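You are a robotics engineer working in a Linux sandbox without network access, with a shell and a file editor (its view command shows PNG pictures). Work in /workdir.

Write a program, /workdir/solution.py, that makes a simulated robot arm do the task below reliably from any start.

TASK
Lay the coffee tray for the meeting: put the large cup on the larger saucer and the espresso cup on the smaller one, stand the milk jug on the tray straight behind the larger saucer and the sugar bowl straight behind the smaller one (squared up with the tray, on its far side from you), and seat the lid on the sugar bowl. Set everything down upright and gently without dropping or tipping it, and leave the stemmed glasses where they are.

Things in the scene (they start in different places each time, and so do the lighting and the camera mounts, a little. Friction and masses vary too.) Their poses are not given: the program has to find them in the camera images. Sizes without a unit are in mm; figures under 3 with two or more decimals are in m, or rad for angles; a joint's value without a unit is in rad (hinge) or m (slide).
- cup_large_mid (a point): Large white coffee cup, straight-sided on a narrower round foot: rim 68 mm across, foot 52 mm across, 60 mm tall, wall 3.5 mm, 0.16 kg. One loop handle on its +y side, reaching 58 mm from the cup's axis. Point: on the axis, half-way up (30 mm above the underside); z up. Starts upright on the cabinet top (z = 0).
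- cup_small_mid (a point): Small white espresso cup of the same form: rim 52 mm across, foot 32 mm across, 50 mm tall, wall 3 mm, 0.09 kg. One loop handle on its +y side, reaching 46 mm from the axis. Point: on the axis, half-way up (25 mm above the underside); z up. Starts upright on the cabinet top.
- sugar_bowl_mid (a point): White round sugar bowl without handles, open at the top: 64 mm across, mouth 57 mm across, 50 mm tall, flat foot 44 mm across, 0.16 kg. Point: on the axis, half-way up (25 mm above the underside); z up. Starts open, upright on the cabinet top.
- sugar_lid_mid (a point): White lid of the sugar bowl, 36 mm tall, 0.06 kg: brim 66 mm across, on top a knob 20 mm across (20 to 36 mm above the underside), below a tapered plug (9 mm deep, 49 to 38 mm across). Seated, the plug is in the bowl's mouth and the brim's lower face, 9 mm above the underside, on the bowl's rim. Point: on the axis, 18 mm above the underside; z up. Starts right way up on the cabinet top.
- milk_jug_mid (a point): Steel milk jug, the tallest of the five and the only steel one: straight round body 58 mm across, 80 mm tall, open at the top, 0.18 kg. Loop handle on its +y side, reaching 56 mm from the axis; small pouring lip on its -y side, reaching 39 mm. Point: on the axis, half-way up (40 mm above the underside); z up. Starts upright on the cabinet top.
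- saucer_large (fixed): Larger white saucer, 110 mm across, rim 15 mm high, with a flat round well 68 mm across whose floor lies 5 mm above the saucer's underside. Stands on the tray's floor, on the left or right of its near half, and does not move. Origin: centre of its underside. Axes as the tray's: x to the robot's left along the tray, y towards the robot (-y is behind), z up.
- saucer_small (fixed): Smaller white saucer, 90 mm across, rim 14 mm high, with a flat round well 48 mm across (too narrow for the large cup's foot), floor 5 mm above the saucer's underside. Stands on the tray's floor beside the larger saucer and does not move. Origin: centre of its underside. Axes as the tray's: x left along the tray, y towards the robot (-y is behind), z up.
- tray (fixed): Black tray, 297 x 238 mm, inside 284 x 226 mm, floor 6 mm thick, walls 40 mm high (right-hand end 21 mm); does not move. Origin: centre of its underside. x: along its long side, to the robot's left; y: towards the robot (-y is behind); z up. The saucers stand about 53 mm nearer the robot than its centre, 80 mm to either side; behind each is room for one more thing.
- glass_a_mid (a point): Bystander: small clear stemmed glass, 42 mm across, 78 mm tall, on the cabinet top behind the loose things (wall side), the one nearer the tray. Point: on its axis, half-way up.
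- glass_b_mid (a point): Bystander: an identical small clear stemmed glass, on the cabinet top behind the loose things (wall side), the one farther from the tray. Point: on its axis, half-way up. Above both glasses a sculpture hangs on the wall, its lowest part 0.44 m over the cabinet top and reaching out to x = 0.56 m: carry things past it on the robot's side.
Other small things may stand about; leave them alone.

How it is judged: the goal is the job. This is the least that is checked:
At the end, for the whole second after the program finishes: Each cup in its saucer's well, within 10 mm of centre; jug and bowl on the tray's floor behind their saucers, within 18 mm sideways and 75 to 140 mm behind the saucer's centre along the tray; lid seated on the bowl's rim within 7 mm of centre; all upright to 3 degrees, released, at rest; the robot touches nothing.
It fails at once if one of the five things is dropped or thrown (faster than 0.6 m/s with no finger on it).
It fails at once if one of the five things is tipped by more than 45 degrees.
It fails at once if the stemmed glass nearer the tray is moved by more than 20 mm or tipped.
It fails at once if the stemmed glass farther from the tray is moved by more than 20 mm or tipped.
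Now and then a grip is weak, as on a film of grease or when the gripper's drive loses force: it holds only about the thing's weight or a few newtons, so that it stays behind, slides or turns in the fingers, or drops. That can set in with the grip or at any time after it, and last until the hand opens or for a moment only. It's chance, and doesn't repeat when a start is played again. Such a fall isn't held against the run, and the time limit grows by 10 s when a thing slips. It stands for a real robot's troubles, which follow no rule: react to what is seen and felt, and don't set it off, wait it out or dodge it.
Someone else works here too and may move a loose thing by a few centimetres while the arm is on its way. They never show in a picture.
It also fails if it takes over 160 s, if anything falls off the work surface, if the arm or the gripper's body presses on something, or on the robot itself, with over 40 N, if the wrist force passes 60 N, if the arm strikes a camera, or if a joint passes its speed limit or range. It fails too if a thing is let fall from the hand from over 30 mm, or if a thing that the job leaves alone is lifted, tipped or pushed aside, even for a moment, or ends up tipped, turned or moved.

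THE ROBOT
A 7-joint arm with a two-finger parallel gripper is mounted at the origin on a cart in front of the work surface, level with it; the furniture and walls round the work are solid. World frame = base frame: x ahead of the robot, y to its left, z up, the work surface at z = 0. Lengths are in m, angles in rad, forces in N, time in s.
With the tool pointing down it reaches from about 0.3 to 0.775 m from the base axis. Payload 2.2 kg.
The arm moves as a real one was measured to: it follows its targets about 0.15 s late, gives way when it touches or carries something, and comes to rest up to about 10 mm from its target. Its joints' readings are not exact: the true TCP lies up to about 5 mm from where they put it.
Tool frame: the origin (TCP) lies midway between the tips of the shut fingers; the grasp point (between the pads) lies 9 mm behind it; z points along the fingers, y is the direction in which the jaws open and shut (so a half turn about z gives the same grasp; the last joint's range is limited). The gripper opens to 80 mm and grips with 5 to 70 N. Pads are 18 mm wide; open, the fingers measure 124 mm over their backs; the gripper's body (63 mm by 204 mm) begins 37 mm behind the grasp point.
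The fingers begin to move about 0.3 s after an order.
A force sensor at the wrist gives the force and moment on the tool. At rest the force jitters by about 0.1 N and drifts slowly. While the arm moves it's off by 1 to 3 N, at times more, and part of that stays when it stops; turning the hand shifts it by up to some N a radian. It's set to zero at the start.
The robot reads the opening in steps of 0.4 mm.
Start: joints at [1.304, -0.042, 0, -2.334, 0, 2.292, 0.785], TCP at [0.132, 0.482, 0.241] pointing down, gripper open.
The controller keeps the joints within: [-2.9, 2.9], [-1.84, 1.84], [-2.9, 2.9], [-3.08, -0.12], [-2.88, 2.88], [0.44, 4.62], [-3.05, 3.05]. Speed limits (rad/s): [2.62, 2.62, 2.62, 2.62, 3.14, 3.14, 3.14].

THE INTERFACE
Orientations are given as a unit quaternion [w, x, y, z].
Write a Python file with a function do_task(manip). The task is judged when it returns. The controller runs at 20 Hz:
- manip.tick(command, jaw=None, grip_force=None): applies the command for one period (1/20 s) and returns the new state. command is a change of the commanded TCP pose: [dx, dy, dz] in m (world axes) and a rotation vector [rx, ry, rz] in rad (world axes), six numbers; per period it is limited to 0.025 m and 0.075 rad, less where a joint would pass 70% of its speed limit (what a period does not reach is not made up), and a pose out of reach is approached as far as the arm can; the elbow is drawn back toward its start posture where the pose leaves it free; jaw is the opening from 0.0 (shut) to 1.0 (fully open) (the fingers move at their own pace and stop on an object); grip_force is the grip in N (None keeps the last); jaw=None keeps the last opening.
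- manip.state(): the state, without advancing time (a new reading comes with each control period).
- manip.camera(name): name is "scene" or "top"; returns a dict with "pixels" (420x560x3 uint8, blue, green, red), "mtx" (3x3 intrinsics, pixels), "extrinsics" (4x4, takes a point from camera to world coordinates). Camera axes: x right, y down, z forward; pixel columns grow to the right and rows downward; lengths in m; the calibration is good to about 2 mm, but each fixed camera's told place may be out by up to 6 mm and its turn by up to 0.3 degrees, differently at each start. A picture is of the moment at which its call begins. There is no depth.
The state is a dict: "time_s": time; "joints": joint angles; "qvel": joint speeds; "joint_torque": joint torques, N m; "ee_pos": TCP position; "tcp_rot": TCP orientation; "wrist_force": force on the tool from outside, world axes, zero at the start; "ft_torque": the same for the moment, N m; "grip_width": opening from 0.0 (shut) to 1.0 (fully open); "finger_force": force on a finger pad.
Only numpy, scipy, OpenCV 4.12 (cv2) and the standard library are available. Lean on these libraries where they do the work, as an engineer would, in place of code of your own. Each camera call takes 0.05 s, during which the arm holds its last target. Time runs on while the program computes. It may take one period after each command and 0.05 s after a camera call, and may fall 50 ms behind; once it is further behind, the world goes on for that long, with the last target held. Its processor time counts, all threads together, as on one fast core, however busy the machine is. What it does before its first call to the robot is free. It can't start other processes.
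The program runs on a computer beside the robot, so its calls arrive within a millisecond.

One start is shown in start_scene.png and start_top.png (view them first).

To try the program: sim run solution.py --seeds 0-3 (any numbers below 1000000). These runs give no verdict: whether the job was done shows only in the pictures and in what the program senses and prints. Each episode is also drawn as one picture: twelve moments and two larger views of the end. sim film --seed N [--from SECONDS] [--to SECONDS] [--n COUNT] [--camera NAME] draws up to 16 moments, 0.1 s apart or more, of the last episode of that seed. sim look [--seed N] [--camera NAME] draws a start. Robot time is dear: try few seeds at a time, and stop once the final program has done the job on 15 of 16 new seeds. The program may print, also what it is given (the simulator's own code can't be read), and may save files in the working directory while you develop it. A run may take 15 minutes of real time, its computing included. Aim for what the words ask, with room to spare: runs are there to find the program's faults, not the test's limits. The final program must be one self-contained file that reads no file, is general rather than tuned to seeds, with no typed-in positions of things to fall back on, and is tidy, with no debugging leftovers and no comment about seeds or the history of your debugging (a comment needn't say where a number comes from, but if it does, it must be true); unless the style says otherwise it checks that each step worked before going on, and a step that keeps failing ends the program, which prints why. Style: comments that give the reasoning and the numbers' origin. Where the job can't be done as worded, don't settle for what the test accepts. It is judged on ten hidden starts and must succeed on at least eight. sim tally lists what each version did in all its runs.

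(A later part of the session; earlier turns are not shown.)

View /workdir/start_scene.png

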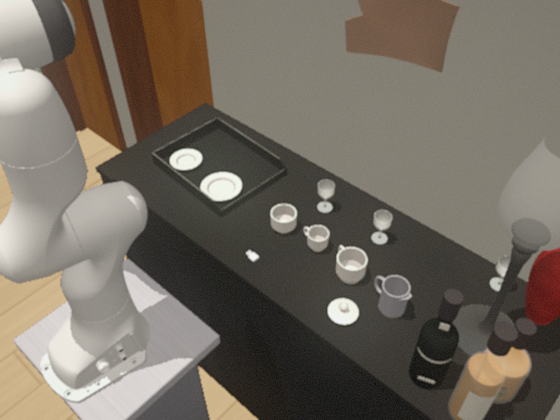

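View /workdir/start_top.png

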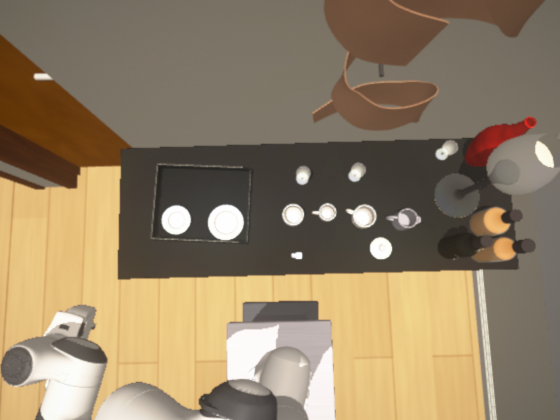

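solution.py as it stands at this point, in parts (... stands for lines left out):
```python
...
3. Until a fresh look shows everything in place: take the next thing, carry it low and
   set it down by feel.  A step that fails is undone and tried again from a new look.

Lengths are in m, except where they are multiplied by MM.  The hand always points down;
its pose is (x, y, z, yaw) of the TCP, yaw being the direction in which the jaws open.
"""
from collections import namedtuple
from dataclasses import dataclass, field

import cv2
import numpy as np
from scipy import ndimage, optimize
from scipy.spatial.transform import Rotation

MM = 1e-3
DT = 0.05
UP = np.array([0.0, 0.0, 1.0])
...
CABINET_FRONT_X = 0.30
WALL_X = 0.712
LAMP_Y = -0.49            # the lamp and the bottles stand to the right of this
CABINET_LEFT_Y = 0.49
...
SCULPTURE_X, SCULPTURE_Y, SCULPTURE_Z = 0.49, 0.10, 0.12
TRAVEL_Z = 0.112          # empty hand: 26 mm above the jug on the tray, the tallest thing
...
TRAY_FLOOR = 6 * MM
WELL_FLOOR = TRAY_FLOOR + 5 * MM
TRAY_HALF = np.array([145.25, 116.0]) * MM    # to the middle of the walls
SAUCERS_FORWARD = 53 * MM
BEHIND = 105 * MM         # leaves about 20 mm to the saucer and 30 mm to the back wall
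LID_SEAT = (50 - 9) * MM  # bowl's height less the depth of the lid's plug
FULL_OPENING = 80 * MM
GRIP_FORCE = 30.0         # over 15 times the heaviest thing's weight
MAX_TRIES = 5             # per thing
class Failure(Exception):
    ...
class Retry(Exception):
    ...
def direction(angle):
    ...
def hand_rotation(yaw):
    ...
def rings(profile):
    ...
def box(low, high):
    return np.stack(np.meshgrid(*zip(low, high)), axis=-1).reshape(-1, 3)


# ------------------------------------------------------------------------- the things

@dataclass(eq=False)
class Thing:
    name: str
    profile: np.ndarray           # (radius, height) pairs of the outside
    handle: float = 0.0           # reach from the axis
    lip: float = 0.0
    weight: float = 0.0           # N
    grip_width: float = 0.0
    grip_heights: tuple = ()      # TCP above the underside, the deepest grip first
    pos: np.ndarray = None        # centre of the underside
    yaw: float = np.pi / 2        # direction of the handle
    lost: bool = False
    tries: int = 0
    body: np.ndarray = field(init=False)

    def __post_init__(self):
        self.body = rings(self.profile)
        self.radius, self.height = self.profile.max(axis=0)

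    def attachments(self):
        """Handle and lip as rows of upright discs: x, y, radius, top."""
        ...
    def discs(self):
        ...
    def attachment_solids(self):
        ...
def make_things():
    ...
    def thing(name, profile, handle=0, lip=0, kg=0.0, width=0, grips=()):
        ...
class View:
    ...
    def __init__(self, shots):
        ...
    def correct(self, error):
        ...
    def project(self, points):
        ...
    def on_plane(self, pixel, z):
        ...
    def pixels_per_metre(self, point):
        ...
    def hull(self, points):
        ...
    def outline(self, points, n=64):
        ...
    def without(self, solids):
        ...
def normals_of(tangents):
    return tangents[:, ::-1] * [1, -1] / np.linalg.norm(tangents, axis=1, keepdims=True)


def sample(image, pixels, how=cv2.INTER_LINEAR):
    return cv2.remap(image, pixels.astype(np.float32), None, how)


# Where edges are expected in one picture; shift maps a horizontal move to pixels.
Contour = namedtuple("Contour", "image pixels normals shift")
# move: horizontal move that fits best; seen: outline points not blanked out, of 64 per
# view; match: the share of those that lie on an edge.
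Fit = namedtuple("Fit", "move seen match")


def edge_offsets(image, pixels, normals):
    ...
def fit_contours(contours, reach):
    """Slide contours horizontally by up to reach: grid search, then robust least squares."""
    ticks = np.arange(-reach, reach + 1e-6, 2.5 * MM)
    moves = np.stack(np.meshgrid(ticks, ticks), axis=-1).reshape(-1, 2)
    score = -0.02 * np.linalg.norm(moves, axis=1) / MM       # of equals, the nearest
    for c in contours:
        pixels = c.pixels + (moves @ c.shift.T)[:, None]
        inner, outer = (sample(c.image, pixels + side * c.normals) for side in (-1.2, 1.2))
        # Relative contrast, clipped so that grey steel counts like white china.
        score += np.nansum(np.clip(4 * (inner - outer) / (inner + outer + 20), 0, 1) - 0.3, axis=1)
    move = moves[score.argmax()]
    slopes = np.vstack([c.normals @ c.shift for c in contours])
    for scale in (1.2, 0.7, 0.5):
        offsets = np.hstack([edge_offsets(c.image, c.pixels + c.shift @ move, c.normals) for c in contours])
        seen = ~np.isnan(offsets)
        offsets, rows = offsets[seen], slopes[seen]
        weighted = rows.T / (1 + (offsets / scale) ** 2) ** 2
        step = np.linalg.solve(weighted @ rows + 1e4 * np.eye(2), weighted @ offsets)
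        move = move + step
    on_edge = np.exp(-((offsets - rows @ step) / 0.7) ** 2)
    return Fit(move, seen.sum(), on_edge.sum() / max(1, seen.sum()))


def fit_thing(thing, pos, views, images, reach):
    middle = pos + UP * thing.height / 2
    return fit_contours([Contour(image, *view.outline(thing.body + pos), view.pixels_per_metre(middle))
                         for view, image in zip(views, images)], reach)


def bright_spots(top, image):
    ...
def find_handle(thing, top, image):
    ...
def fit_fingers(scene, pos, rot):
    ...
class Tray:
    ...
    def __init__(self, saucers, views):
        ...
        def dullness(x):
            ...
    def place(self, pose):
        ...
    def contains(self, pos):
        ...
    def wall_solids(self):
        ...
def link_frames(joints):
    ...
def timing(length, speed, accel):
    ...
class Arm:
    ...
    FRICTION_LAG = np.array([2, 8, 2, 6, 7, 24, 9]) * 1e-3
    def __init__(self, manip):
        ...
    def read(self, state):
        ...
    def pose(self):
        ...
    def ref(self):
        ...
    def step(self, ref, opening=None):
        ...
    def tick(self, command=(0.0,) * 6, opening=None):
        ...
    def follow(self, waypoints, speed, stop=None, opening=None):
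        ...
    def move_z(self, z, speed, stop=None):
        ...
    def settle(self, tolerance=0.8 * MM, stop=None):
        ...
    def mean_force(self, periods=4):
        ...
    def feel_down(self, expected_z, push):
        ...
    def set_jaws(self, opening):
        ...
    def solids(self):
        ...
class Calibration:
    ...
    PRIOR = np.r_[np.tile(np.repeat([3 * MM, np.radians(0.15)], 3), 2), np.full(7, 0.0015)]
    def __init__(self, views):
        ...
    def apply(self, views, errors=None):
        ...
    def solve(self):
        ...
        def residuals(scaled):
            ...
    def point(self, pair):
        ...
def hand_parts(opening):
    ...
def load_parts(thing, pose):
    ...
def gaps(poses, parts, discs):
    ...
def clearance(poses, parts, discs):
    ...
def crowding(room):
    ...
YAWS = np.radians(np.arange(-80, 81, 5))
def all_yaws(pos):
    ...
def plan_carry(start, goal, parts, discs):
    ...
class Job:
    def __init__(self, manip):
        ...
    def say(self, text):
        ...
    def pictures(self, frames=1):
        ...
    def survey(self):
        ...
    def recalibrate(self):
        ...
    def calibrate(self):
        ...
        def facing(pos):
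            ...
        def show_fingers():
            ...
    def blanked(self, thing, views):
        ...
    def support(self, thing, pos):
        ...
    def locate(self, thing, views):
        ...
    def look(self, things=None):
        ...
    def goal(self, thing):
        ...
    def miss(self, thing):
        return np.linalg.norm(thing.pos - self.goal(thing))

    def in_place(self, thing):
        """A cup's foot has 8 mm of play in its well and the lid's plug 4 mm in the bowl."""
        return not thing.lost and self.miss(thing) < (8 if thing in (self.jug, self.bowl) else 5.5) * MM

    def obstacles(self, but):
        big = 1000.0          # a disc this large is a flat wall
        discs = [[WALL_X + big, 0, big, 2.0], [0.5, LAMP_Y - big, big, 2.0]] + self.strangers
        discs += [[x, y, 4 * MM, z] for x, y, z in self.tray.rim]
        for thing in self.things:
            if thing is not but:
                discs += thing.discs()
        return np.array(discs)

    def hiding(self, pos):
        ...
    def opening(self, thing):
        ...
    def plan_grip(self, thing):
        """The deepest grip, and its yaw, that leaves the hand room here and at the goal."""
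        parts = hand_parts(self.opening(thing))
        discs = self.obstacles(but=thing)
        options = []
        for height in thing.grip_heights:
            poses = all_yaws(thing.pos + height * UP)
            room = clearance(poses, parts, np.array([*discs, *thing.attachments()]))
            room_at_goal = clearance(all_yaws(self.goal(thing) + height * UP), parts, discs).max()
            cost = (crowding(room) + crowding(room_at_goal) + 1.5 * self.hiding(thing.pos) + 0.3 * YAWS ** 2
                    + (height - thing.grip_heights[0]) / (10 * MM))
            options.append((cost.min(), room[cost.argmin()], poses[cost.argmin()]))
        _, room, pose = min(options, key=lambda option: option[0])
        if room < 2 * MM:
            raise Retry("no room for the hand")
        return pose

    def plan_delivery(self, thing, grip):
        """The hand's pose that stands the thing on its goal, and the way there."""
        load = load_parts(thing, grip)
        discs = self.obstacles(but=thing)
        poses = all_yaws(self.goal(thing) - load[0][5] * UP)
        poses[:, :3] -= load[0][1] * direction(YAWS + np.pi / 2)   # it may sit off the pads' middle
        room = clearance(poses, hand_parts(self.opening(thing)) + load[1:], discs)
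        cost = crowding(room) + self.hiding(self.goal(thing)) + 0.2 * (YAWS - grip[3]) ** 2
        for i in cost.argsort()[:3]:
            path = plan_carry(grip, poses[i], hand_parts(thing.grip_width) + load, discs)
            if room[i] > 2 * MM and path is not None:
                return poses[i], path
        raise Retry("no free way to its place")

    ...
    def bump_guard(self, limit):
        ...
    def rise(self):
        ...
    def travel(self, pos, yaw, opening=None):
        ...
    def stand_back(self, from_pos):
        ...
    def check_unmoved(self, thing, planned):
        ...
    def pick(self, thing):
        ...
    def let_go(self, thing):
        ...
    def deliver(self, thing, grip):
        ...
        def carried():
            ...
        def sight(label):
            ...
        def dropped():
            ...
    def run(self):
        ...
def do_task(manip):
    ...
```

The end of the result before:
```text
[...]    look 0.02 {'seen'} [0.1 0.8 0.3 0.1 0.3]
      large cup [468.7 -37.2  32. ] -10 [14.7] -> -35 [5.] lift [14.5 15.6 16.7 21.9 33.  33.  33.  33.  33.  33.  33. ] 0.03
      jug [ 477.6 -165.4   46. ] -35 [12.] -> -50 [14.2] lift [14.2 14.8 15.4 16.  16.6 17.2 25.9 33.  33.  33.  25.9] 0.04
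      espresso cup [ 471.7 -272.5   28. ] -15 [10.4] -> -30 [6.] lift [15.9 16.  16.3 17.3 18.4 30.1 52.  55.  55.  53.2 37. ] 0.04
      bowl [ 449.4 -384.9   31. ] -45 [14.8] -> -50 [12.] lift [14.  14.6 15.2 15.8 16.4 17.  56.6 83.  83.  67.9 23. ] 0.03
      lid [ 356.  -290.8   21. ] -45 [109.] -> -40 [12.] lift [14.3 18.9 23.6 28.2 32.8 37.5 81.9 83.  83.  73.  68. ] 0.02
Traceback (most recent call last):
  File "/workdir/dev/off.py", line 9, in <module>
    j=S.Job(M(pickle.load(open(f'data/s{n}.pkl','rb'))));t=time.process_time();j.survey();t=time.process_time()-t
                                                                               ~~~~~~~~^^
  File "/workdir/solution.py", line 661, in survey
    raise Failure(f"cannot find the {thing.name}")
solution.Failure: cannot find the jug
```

```bash
cd /workdir; cat > dev/off2.py <<'E'
import sys,pickle,time;sys.path.insert(0,'/workdir')
import numpy as np,cv2,solution as S
np.set_printoptions(precision=2,suppress=True,linewidth=200)
o=[]
for n in range(12):
    d=pickle.load(open(f'data/s{n}.pkl','rb'));V=[S.View(d[k][:2]) for k in ('top','scene')];sp=S.bright_spots(V[0],V[0].gray)
    line=''
    for th in S.make_things()[:5]:
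        r=[]
        for p,rad in sp:
            f=S.fit_thing(th,p,V[:1],[V[0].gray],.015);q=p+np.r_[f.move,0];g=S.fit_thing(th,q,V[1:],[V[1].gray],.02);r.append((f.match+g.match,f.match,g.match,rad*1e3,*f.move*1e3))
        r.sort();line+=f' | {np.array(r[-1])} {r[-2][0]:.2f}' if th.name=='jug' else f' | {r[-1][1]:.2f} {r[-1][2]:.2f} {r[-2][0]:.2f}'
    print(n,line)
    if n in(5,3,11): o.append(d['top'][0]['pixels'][180:250,270:440])
cv2.imwrite('pics/A.png',cv2.resize(np.vstack(o),None,fx=6,fy=6,interpolation=cv2.INTER_CUBIC))
E
OMP_NUM_THREADS=1 python3 dev/off2.py; wc -l solution.py
```

View /workdir/pics/A.png

```text
0  | 0.80 0.88 0.77 | 0.76 0.86 0.83 | [ 1.41  0.7   0.71 32.65 -5.62  7.32] 0.86 | 0.85 0.93 1.00 | 0.96 0.94 1.48
1  | 0.81 0.83 0.79 | 0.86 0.84 0.89 | [ 1.5   0.77  0.74 32.88 -3.32  8.39] 0.78 | 0.86 0.94 1.00 | 0.96 0.94 1.46
2  | 0.82 0.84 0.75 | 0.86 0.81 0.85 | [ 1.45  0.67  0.78 32.32 -6.46  3.49] 0.82 | 0.85 0.94 1.02 | 0.95 0.92 1.42
3  | 0.87 0.91 0.85 | 0.57 0.84 0.87 | [ 1.46  0.68  0.78 32.28 -3.93  2.83] 0.84 | 0.69 0.92 1.06 | 0.96 0.95 1.44
4  | 0.77 0.84 0.84 | 0.57 0.86 0.86 | [ 1.31  0.64  0.66 31.41 -4.49  5.64] 0.86 | 0.75 0.87 1.07 | 0.96 0.97 1.41
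5  | 0.65 0.85 0.80 | 0.44 0.86 0.83 | [ 0.87  0.36  0.51 31.78 -5.2  -1.54] 0.80 | 0.54 0.88 1.11 | 0.96 0.95 1.25
6  | 0.74 0.87 0.72 | 0.51 0.82 0.83 | [ 1.37  0.67  0.69 32.2  -5.37  4.15] 0.79 | 0.82 0.89 1.04 | 0.96 0.97 1.38
7  | 0.68 0.84 0.75 | 0.60 0.81 0.86 | [ 1.28  0.71  0.57 32.44 -5.5  11.83] 0.90 | 0.78 0.85 1.06 | 0.98 0.95 1.43
8  | 0.79 0.90 0.78 | 0.78 0.84 0.93 | [ 1.37  0.76  0.61 31.57 -4.67 11.03] 0.77 | 0.82 0.94 1.06 | 0.97 0.96 1.18
9  | 0.90 0.84 0.86 | 0.85 0.81 0.81 | [ 1.4   0.76  0.64 33.21 -5.24 10.8 ] 0.85 | 0.75 0.89 0.98 | 0.97 0.93 1.69
10  | 0.70 0.90 0.73 | 0.88 0.82 1.00 | [ 1.28  0.74  0.54 32.75 -4.26 11.96] 0.84 | 0.83 0.91 1.09 | 0.97 0.97 1.43
11  | 0.77 0.78 0.84 | 0.84 0.81 0.83 | [ 1.4   0.75  0.65 32.31 -7.09 11.18] 0.71 | 0.79 0.87 1.03 | 0.96 0.91 1.47
974 solution.py
```

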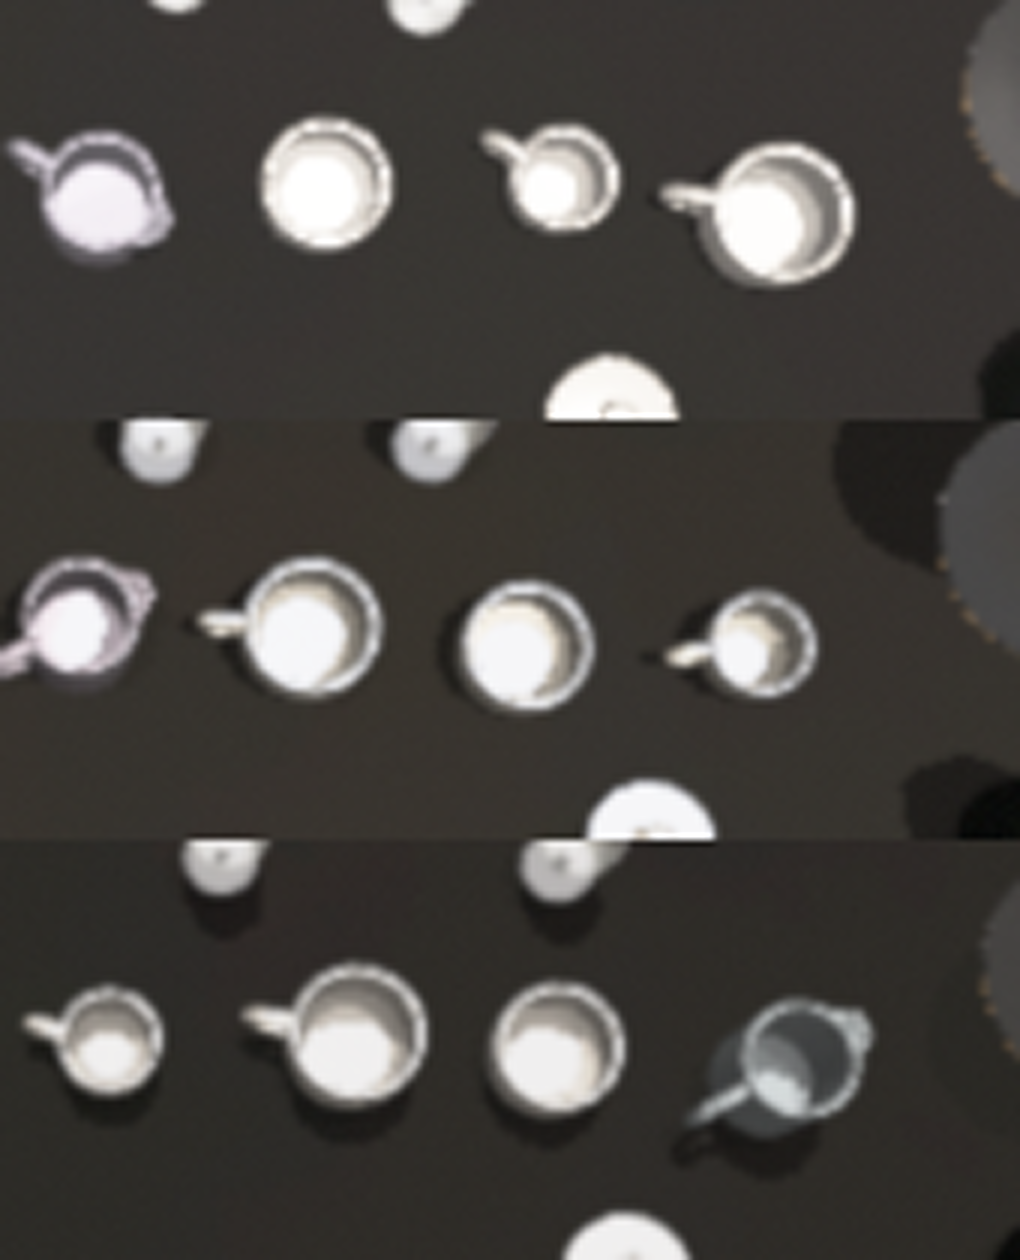

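```bash
cd /workdir; python3 - <<'E'
s=open('solution.py').read()
def rep(a,b):
    global s
    assert s.count(a)==1,a
    s=s.replace(a,b)
rep('''# Where edges are expected in one picture; shift maps a horizontal move to pixels.
Contour = namedtuple("Contour", "image pixels normals shift")''','''# Where edges are expected in one picture; shift maps a horizontal move to pixels.  An
# optional contour shows in some lights only: it counts for a match but not against one.
Contour = namedtuple("Contour", "image pixels normals shift optional", defaults=[False])''')
rep('''    return Fit(move, seen.sum(), on_edge.sum() / max(1, seen.sum()))''','''    optional = np.hstack([np.full(len(c.pixels), c.optional) for c in contours])[seen]
    counted = np.where(optional, on_edge, 1).sum()
    return Fit(move, counted, on_edge.sum() / max(1, counted))''')
rep('''0, 1) - 0.3, axis=1)''','''0, 1)
                           - (0 if c.optional else 0.3), axis=1)''')
rep('''    middle = pos + UP * thing.height / 2
    return fit_contours([Contour(image, *view.outline(thing.body + pos), view.pixels_per_metre(middle))
                         for view, image in zip(views, images)], reach)
''','''    contours = []
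    for view, image in zip(views, images):
        shift = view.pixels_per_metre(pos + UP * thing.height / 2)
        contours.append(Contour(image, *view.outline(thing.body + pos), shift))
        if thing.rim is not None:
            # The near half of a rim is brighter than the wall below it, which for the
            # steel jug can be as dark as the cabinet.
            pixels, normals = view.outline(thing.rim + pos, 48)
            near = normals @ (view.project(pos) - pixels.mean(axis=0)) > 0.7
            if near.any():
                contours.append(Contour(image, pixels[near], normals[near], shift, optional=True))
    return fit_contours(contours, reach)
''')
rep('''        self.radius, self.height = self.profile.max(axis=0)
''','''        self.radius, self.height = self.profile.max(axis=0)
        # The open vessels are the things gripped round their full width.
        self.rim = rings(self.profile[-1:]) if self.grip_width > self.radius else None
''')
rep('''    body: np.ndarray = field(init=False)
''','')
rep('dataclass, field','dataclass')
rep('''        room = clearance(poses, hand_parts(self.opening(thing)) + load[1:], discs)''','''        room = clearance(poses, hand_parts(self.opening(thing)) + load[1:], self.obstacles(thing, *self.saucers))''')
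rep('def obstacles(self, but):','def obstacles(self, *but):')
rep('            if thing is not but:','            if thing not in but:')
s=s.replace('obstacles(but=thing)','obstacles(thing)')
open('solution.py','w').write(s)
E
OMP_NUM_THREADS=1 python3 dev/off2.py;OMP_NUM_THREADS=1 python3 dev/off.py | grep -v lift
cat > dev/mk.sh <<'E'
#!/bin/bash
# solution.py plus a recorder
cd /workdir; cat solution.py > dev/rec.py; cat >> dev/rec.py <<'F'

_do=do_task
def do_task(manip):
    import pickle,hashlib
    ev=[]
    class M:
        def state(s): r=manip.state();ev.append(('s',r));return r
        def tick(s,c,**k): r=manip.tick(c,**k);ev.append(('t',r,np.array(c),k));return r
        def camera(s,n): r=manip.camera(n);ev.append(('c',r,n));return r
    try: _do(M())
    finally:
        k=hashlib.md5([e for e in ev if e[0]=='c'][0][1]['extrinsics'].tobytes()).hexdigest()[:5];print('rec',k)
        pickle.dump(ev,open(f'/workdir/data/r_{k}.pkl','wb'))
F
E
chmod +x dev/mk.sh
```

```text
0  | 0.83 0.87 0.84 | 0.80 0.87 0.98 | [ 1.47  0.76  0.71 32.65 -5.89  7.87] 0.70 | 0.87 0.93 1.12 | 0.96 0.94 1.48
1  | 0.81 0.82 0.97 | 0.86 0.82 1.09 | [ 1.46  0.8   0.65 32.88 -3.67  9.29] 0.82 | 0.87 0.93 1.17 | 0.96 0.94 1.46
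2  | 0.84 0.84 0.91 | 0.87 0.75 1.11 | [ 1.5   0.73  0.77 32.32 -7.06  3.93] 0.66 | 0.86 0.94 1.14 | 0.95 0.92 1.42
3  | 0.89 0.92 0.90 | 0.69 0.84 0.98 | [ 1.48  0.73  0.75 32.28 -4.66  2.91] 0.83 | 0.72 0.90 1.13 | 0.96 0.95 1.44
4  | 0.81 0.85 0.82 | 0.72 0.85 1.09 | [ 1.38  0.71  0.67 31.41 -5.13  6.5 ] 0.80 | 0.79 0.87 1.20 | 0.96 0.97 1.41
5  | 0.72 0.86 0.81 | 0.77 0.87 1.01 | [ 1.25  0.7   0.55 31.78 -7.82  0.15] 0.80 | 0.74 0.88 1.19 | 0.96 0.95 1.25
6  | 0.79 0.87 0.79 | 0.74 0.84 1.10 | [ 1.38  0.71  0.67 32.2  -5.62  4.7 ] 0.78 | 0.83 0.90 1.20 | 0.96 0.97 1.38
7  | 0.78 0.82 0.98 | 0.71 0.80 1.03 | [ 1.34  0.75  0.59 32.44 -6.06 13.1 ] 0.92 | 0.79 0.85 1.11 | 0.98 0.95 1.43
8  | 0.81 0.89 0.92 | 0.78 0.84 0.90 | [ 1.45  0.79  0.66 31.57 -5.07 11.46] 0.79 | 0.84 0.94 1.04 | 0.97 0.96 1.18
9  | 0.91 0.84 0.90 | 0.85 0.81 0.87 | [ 1.39  0.75  0.64 33.21 -6.1  12.61] 0.84 | 0.76 0.89 1.19 | 0.97 0.93 1.69
10  | 0.74 0.89 0.85 | 0.87 0.84 1.22 | [ 1.32  0.71  0.61 32.75 -4.92 13.61] 0.84 | 0.83 0.91 1.17 | 0.97 0.97 1.43
11  | 0.82 0.77 0.96 | 0.83 0.76 0.90 | [ 1.39  0.77  0.62 32.31 -7.81 12.58] 0.80 | 0.82 0.87 1.12 | 0.96 0.91 1.47
0 0.26 [511.3 278.3   0. ] 6.2 [-78.8 -49.4] [ 79.9 -51.7] [66, 108, 74] [[344.8 -59.1  23.4  50. ]] res [1.  0.6 0.1 0.5 1.  0.8 0.5 0.8 1.3]
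   look 0.026 {'seen'} [0.2 0.2 0.1 0.1 0.2]
1 0.25 [522.1 227.6   0. ] -6.9 [-79.5 -55. ] [ 83.  -55.2] [114, 58, 104] [[351.8 -62.8  24.   50. ]] res [1.1 1.3 0.3 0.2 0.8 0.9 0.8 0.4 0.7]
   look 0.029 {'seen'} [0.2 0.3 0.1 0.2 0.1]
2 0.28 [501.1 234.5   0. ] -5.5 [-80.7 -53.9] [ 82.1 -53.9] [122, 80, 66] [[353.  -62.8  23.6  50. ]] res [1.  1.9 0.8 0.6 1.2 1.  0.6 1.  1. ]
   look 0.026 {'seen'} [0.2 0.5 0.1 0.1 0.1]
3 0.27 [489.5 225.3   0. ] 1.2 [-77.9 -50. ] [ 78.2 -52.2] [78, 58, 60] [[348.2 -68.3  23.9  50. ]] res [0.1 0.4 0.6 0.1 0.1 0.5 0.6 1.3 0.6]
   look 0.024 {'seen'} [0.1 0.1 0.2 0.2 0. ]
4 0.31 [530.7 243.6   0. ] -5.7 [-76.7 -52.7] [ 81.7 -51.6] [122, 104, 84] [[342.2 -64.   23.3  50. ]] res [1.  0.4 0.4 0.6 0.7 0.3 0.5 0.8 0.5]
   look 0.036 {'seen'} [0.3 0.2 0.2 0.  0.1]
5 0.28 [528.7 264.5   0. ] -2.8 [ 78.1 -51.4] [-81.5 -55.5] [86, 96, 118] [[347.3 -64.2  23.5  50. ]] res [0.5 0.4 1.  0.5 0.7 0.2 0.2 0.9 0.7]
   look 0.023 {'seen'} [0.  0.2 0.5 0.1 0.1]
6 0.26 [516.  235.7   0. ] -1.5 [ 83.6 -53.5] [-78.4 -50.7] [60, 100, 68] [[348.9 -67.2  23.4  50. ]] res [0.9 0.2 0.4 0.3 0.6 0.7 0.6 1.3 0.6]
   look 0.024 {'seen'} [0.1 0.1 0.3 0.1 0.1]
7 0.24 [518.2 273.1   0. ] -3.8 [-77.6 -52.6] [ 79.8 -54.9] [124, 72, 100] [[350.3 -65.7  23.5  50. ]] res [0.7 0.4 0.4 0.1 0.9 0.5 0.8 1.  1. ]
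   look 0.036 {'seen'} [0.3 0.2 0.2 0.  0.1]
8 0.38 [538.6 225.6   0. ] -4.7 [-79.3 -55.3] [ 81.5 -49.9] [66, 72, 82] [[346.8 -62.1  23.1  50. ]] res [0.5 0.4 0.1 0.2 1.1 0.7 0.3 0.7 0.7]
   look 0.038 {'seen'} [0.1 0.2 0.1 0.  0.2]
9 0.29 [484.3 242.8   0. ] -6.5 [ 78.7 -55.2] [-76.3 -53.2] [102, 124, 116] [[340.1 -64.8  23.9  50. ]] res [0.9 1.1 0.7 0.2 0.5 0.5 0.5 0.5 0.6]
   look 0.025 {'seen'} [0.2 0.2 0.2 0.1 0.1]
10 0.26 [505.9 278.2   0. ] 4.0 [ 83.1 -51.6] [-81.7 -52.5] [76, 120, 100] [[347.4 -67.2  23.3  50. ]] res [0.2 0.8 0.3 0.4 0.8 0.5 0.4 1.2 0.8]
   look 0.024 {'seen'} [0.1 0.2 0.1 0.2 0.1]
11 0.23 [535.1 232.1   0. ] 3.7 [ 82.1 -54.8] [-82.6 -52.1] [78, 76, 118] [[353.9 -61.4  22.9  50. ]] res [1.5 1.5 0.6 0.1 1.2 1.  0.5 1.  0.8]
   look 0.023 {'seen'} [0.5 0.6 0.1 0.1 0.2]
```

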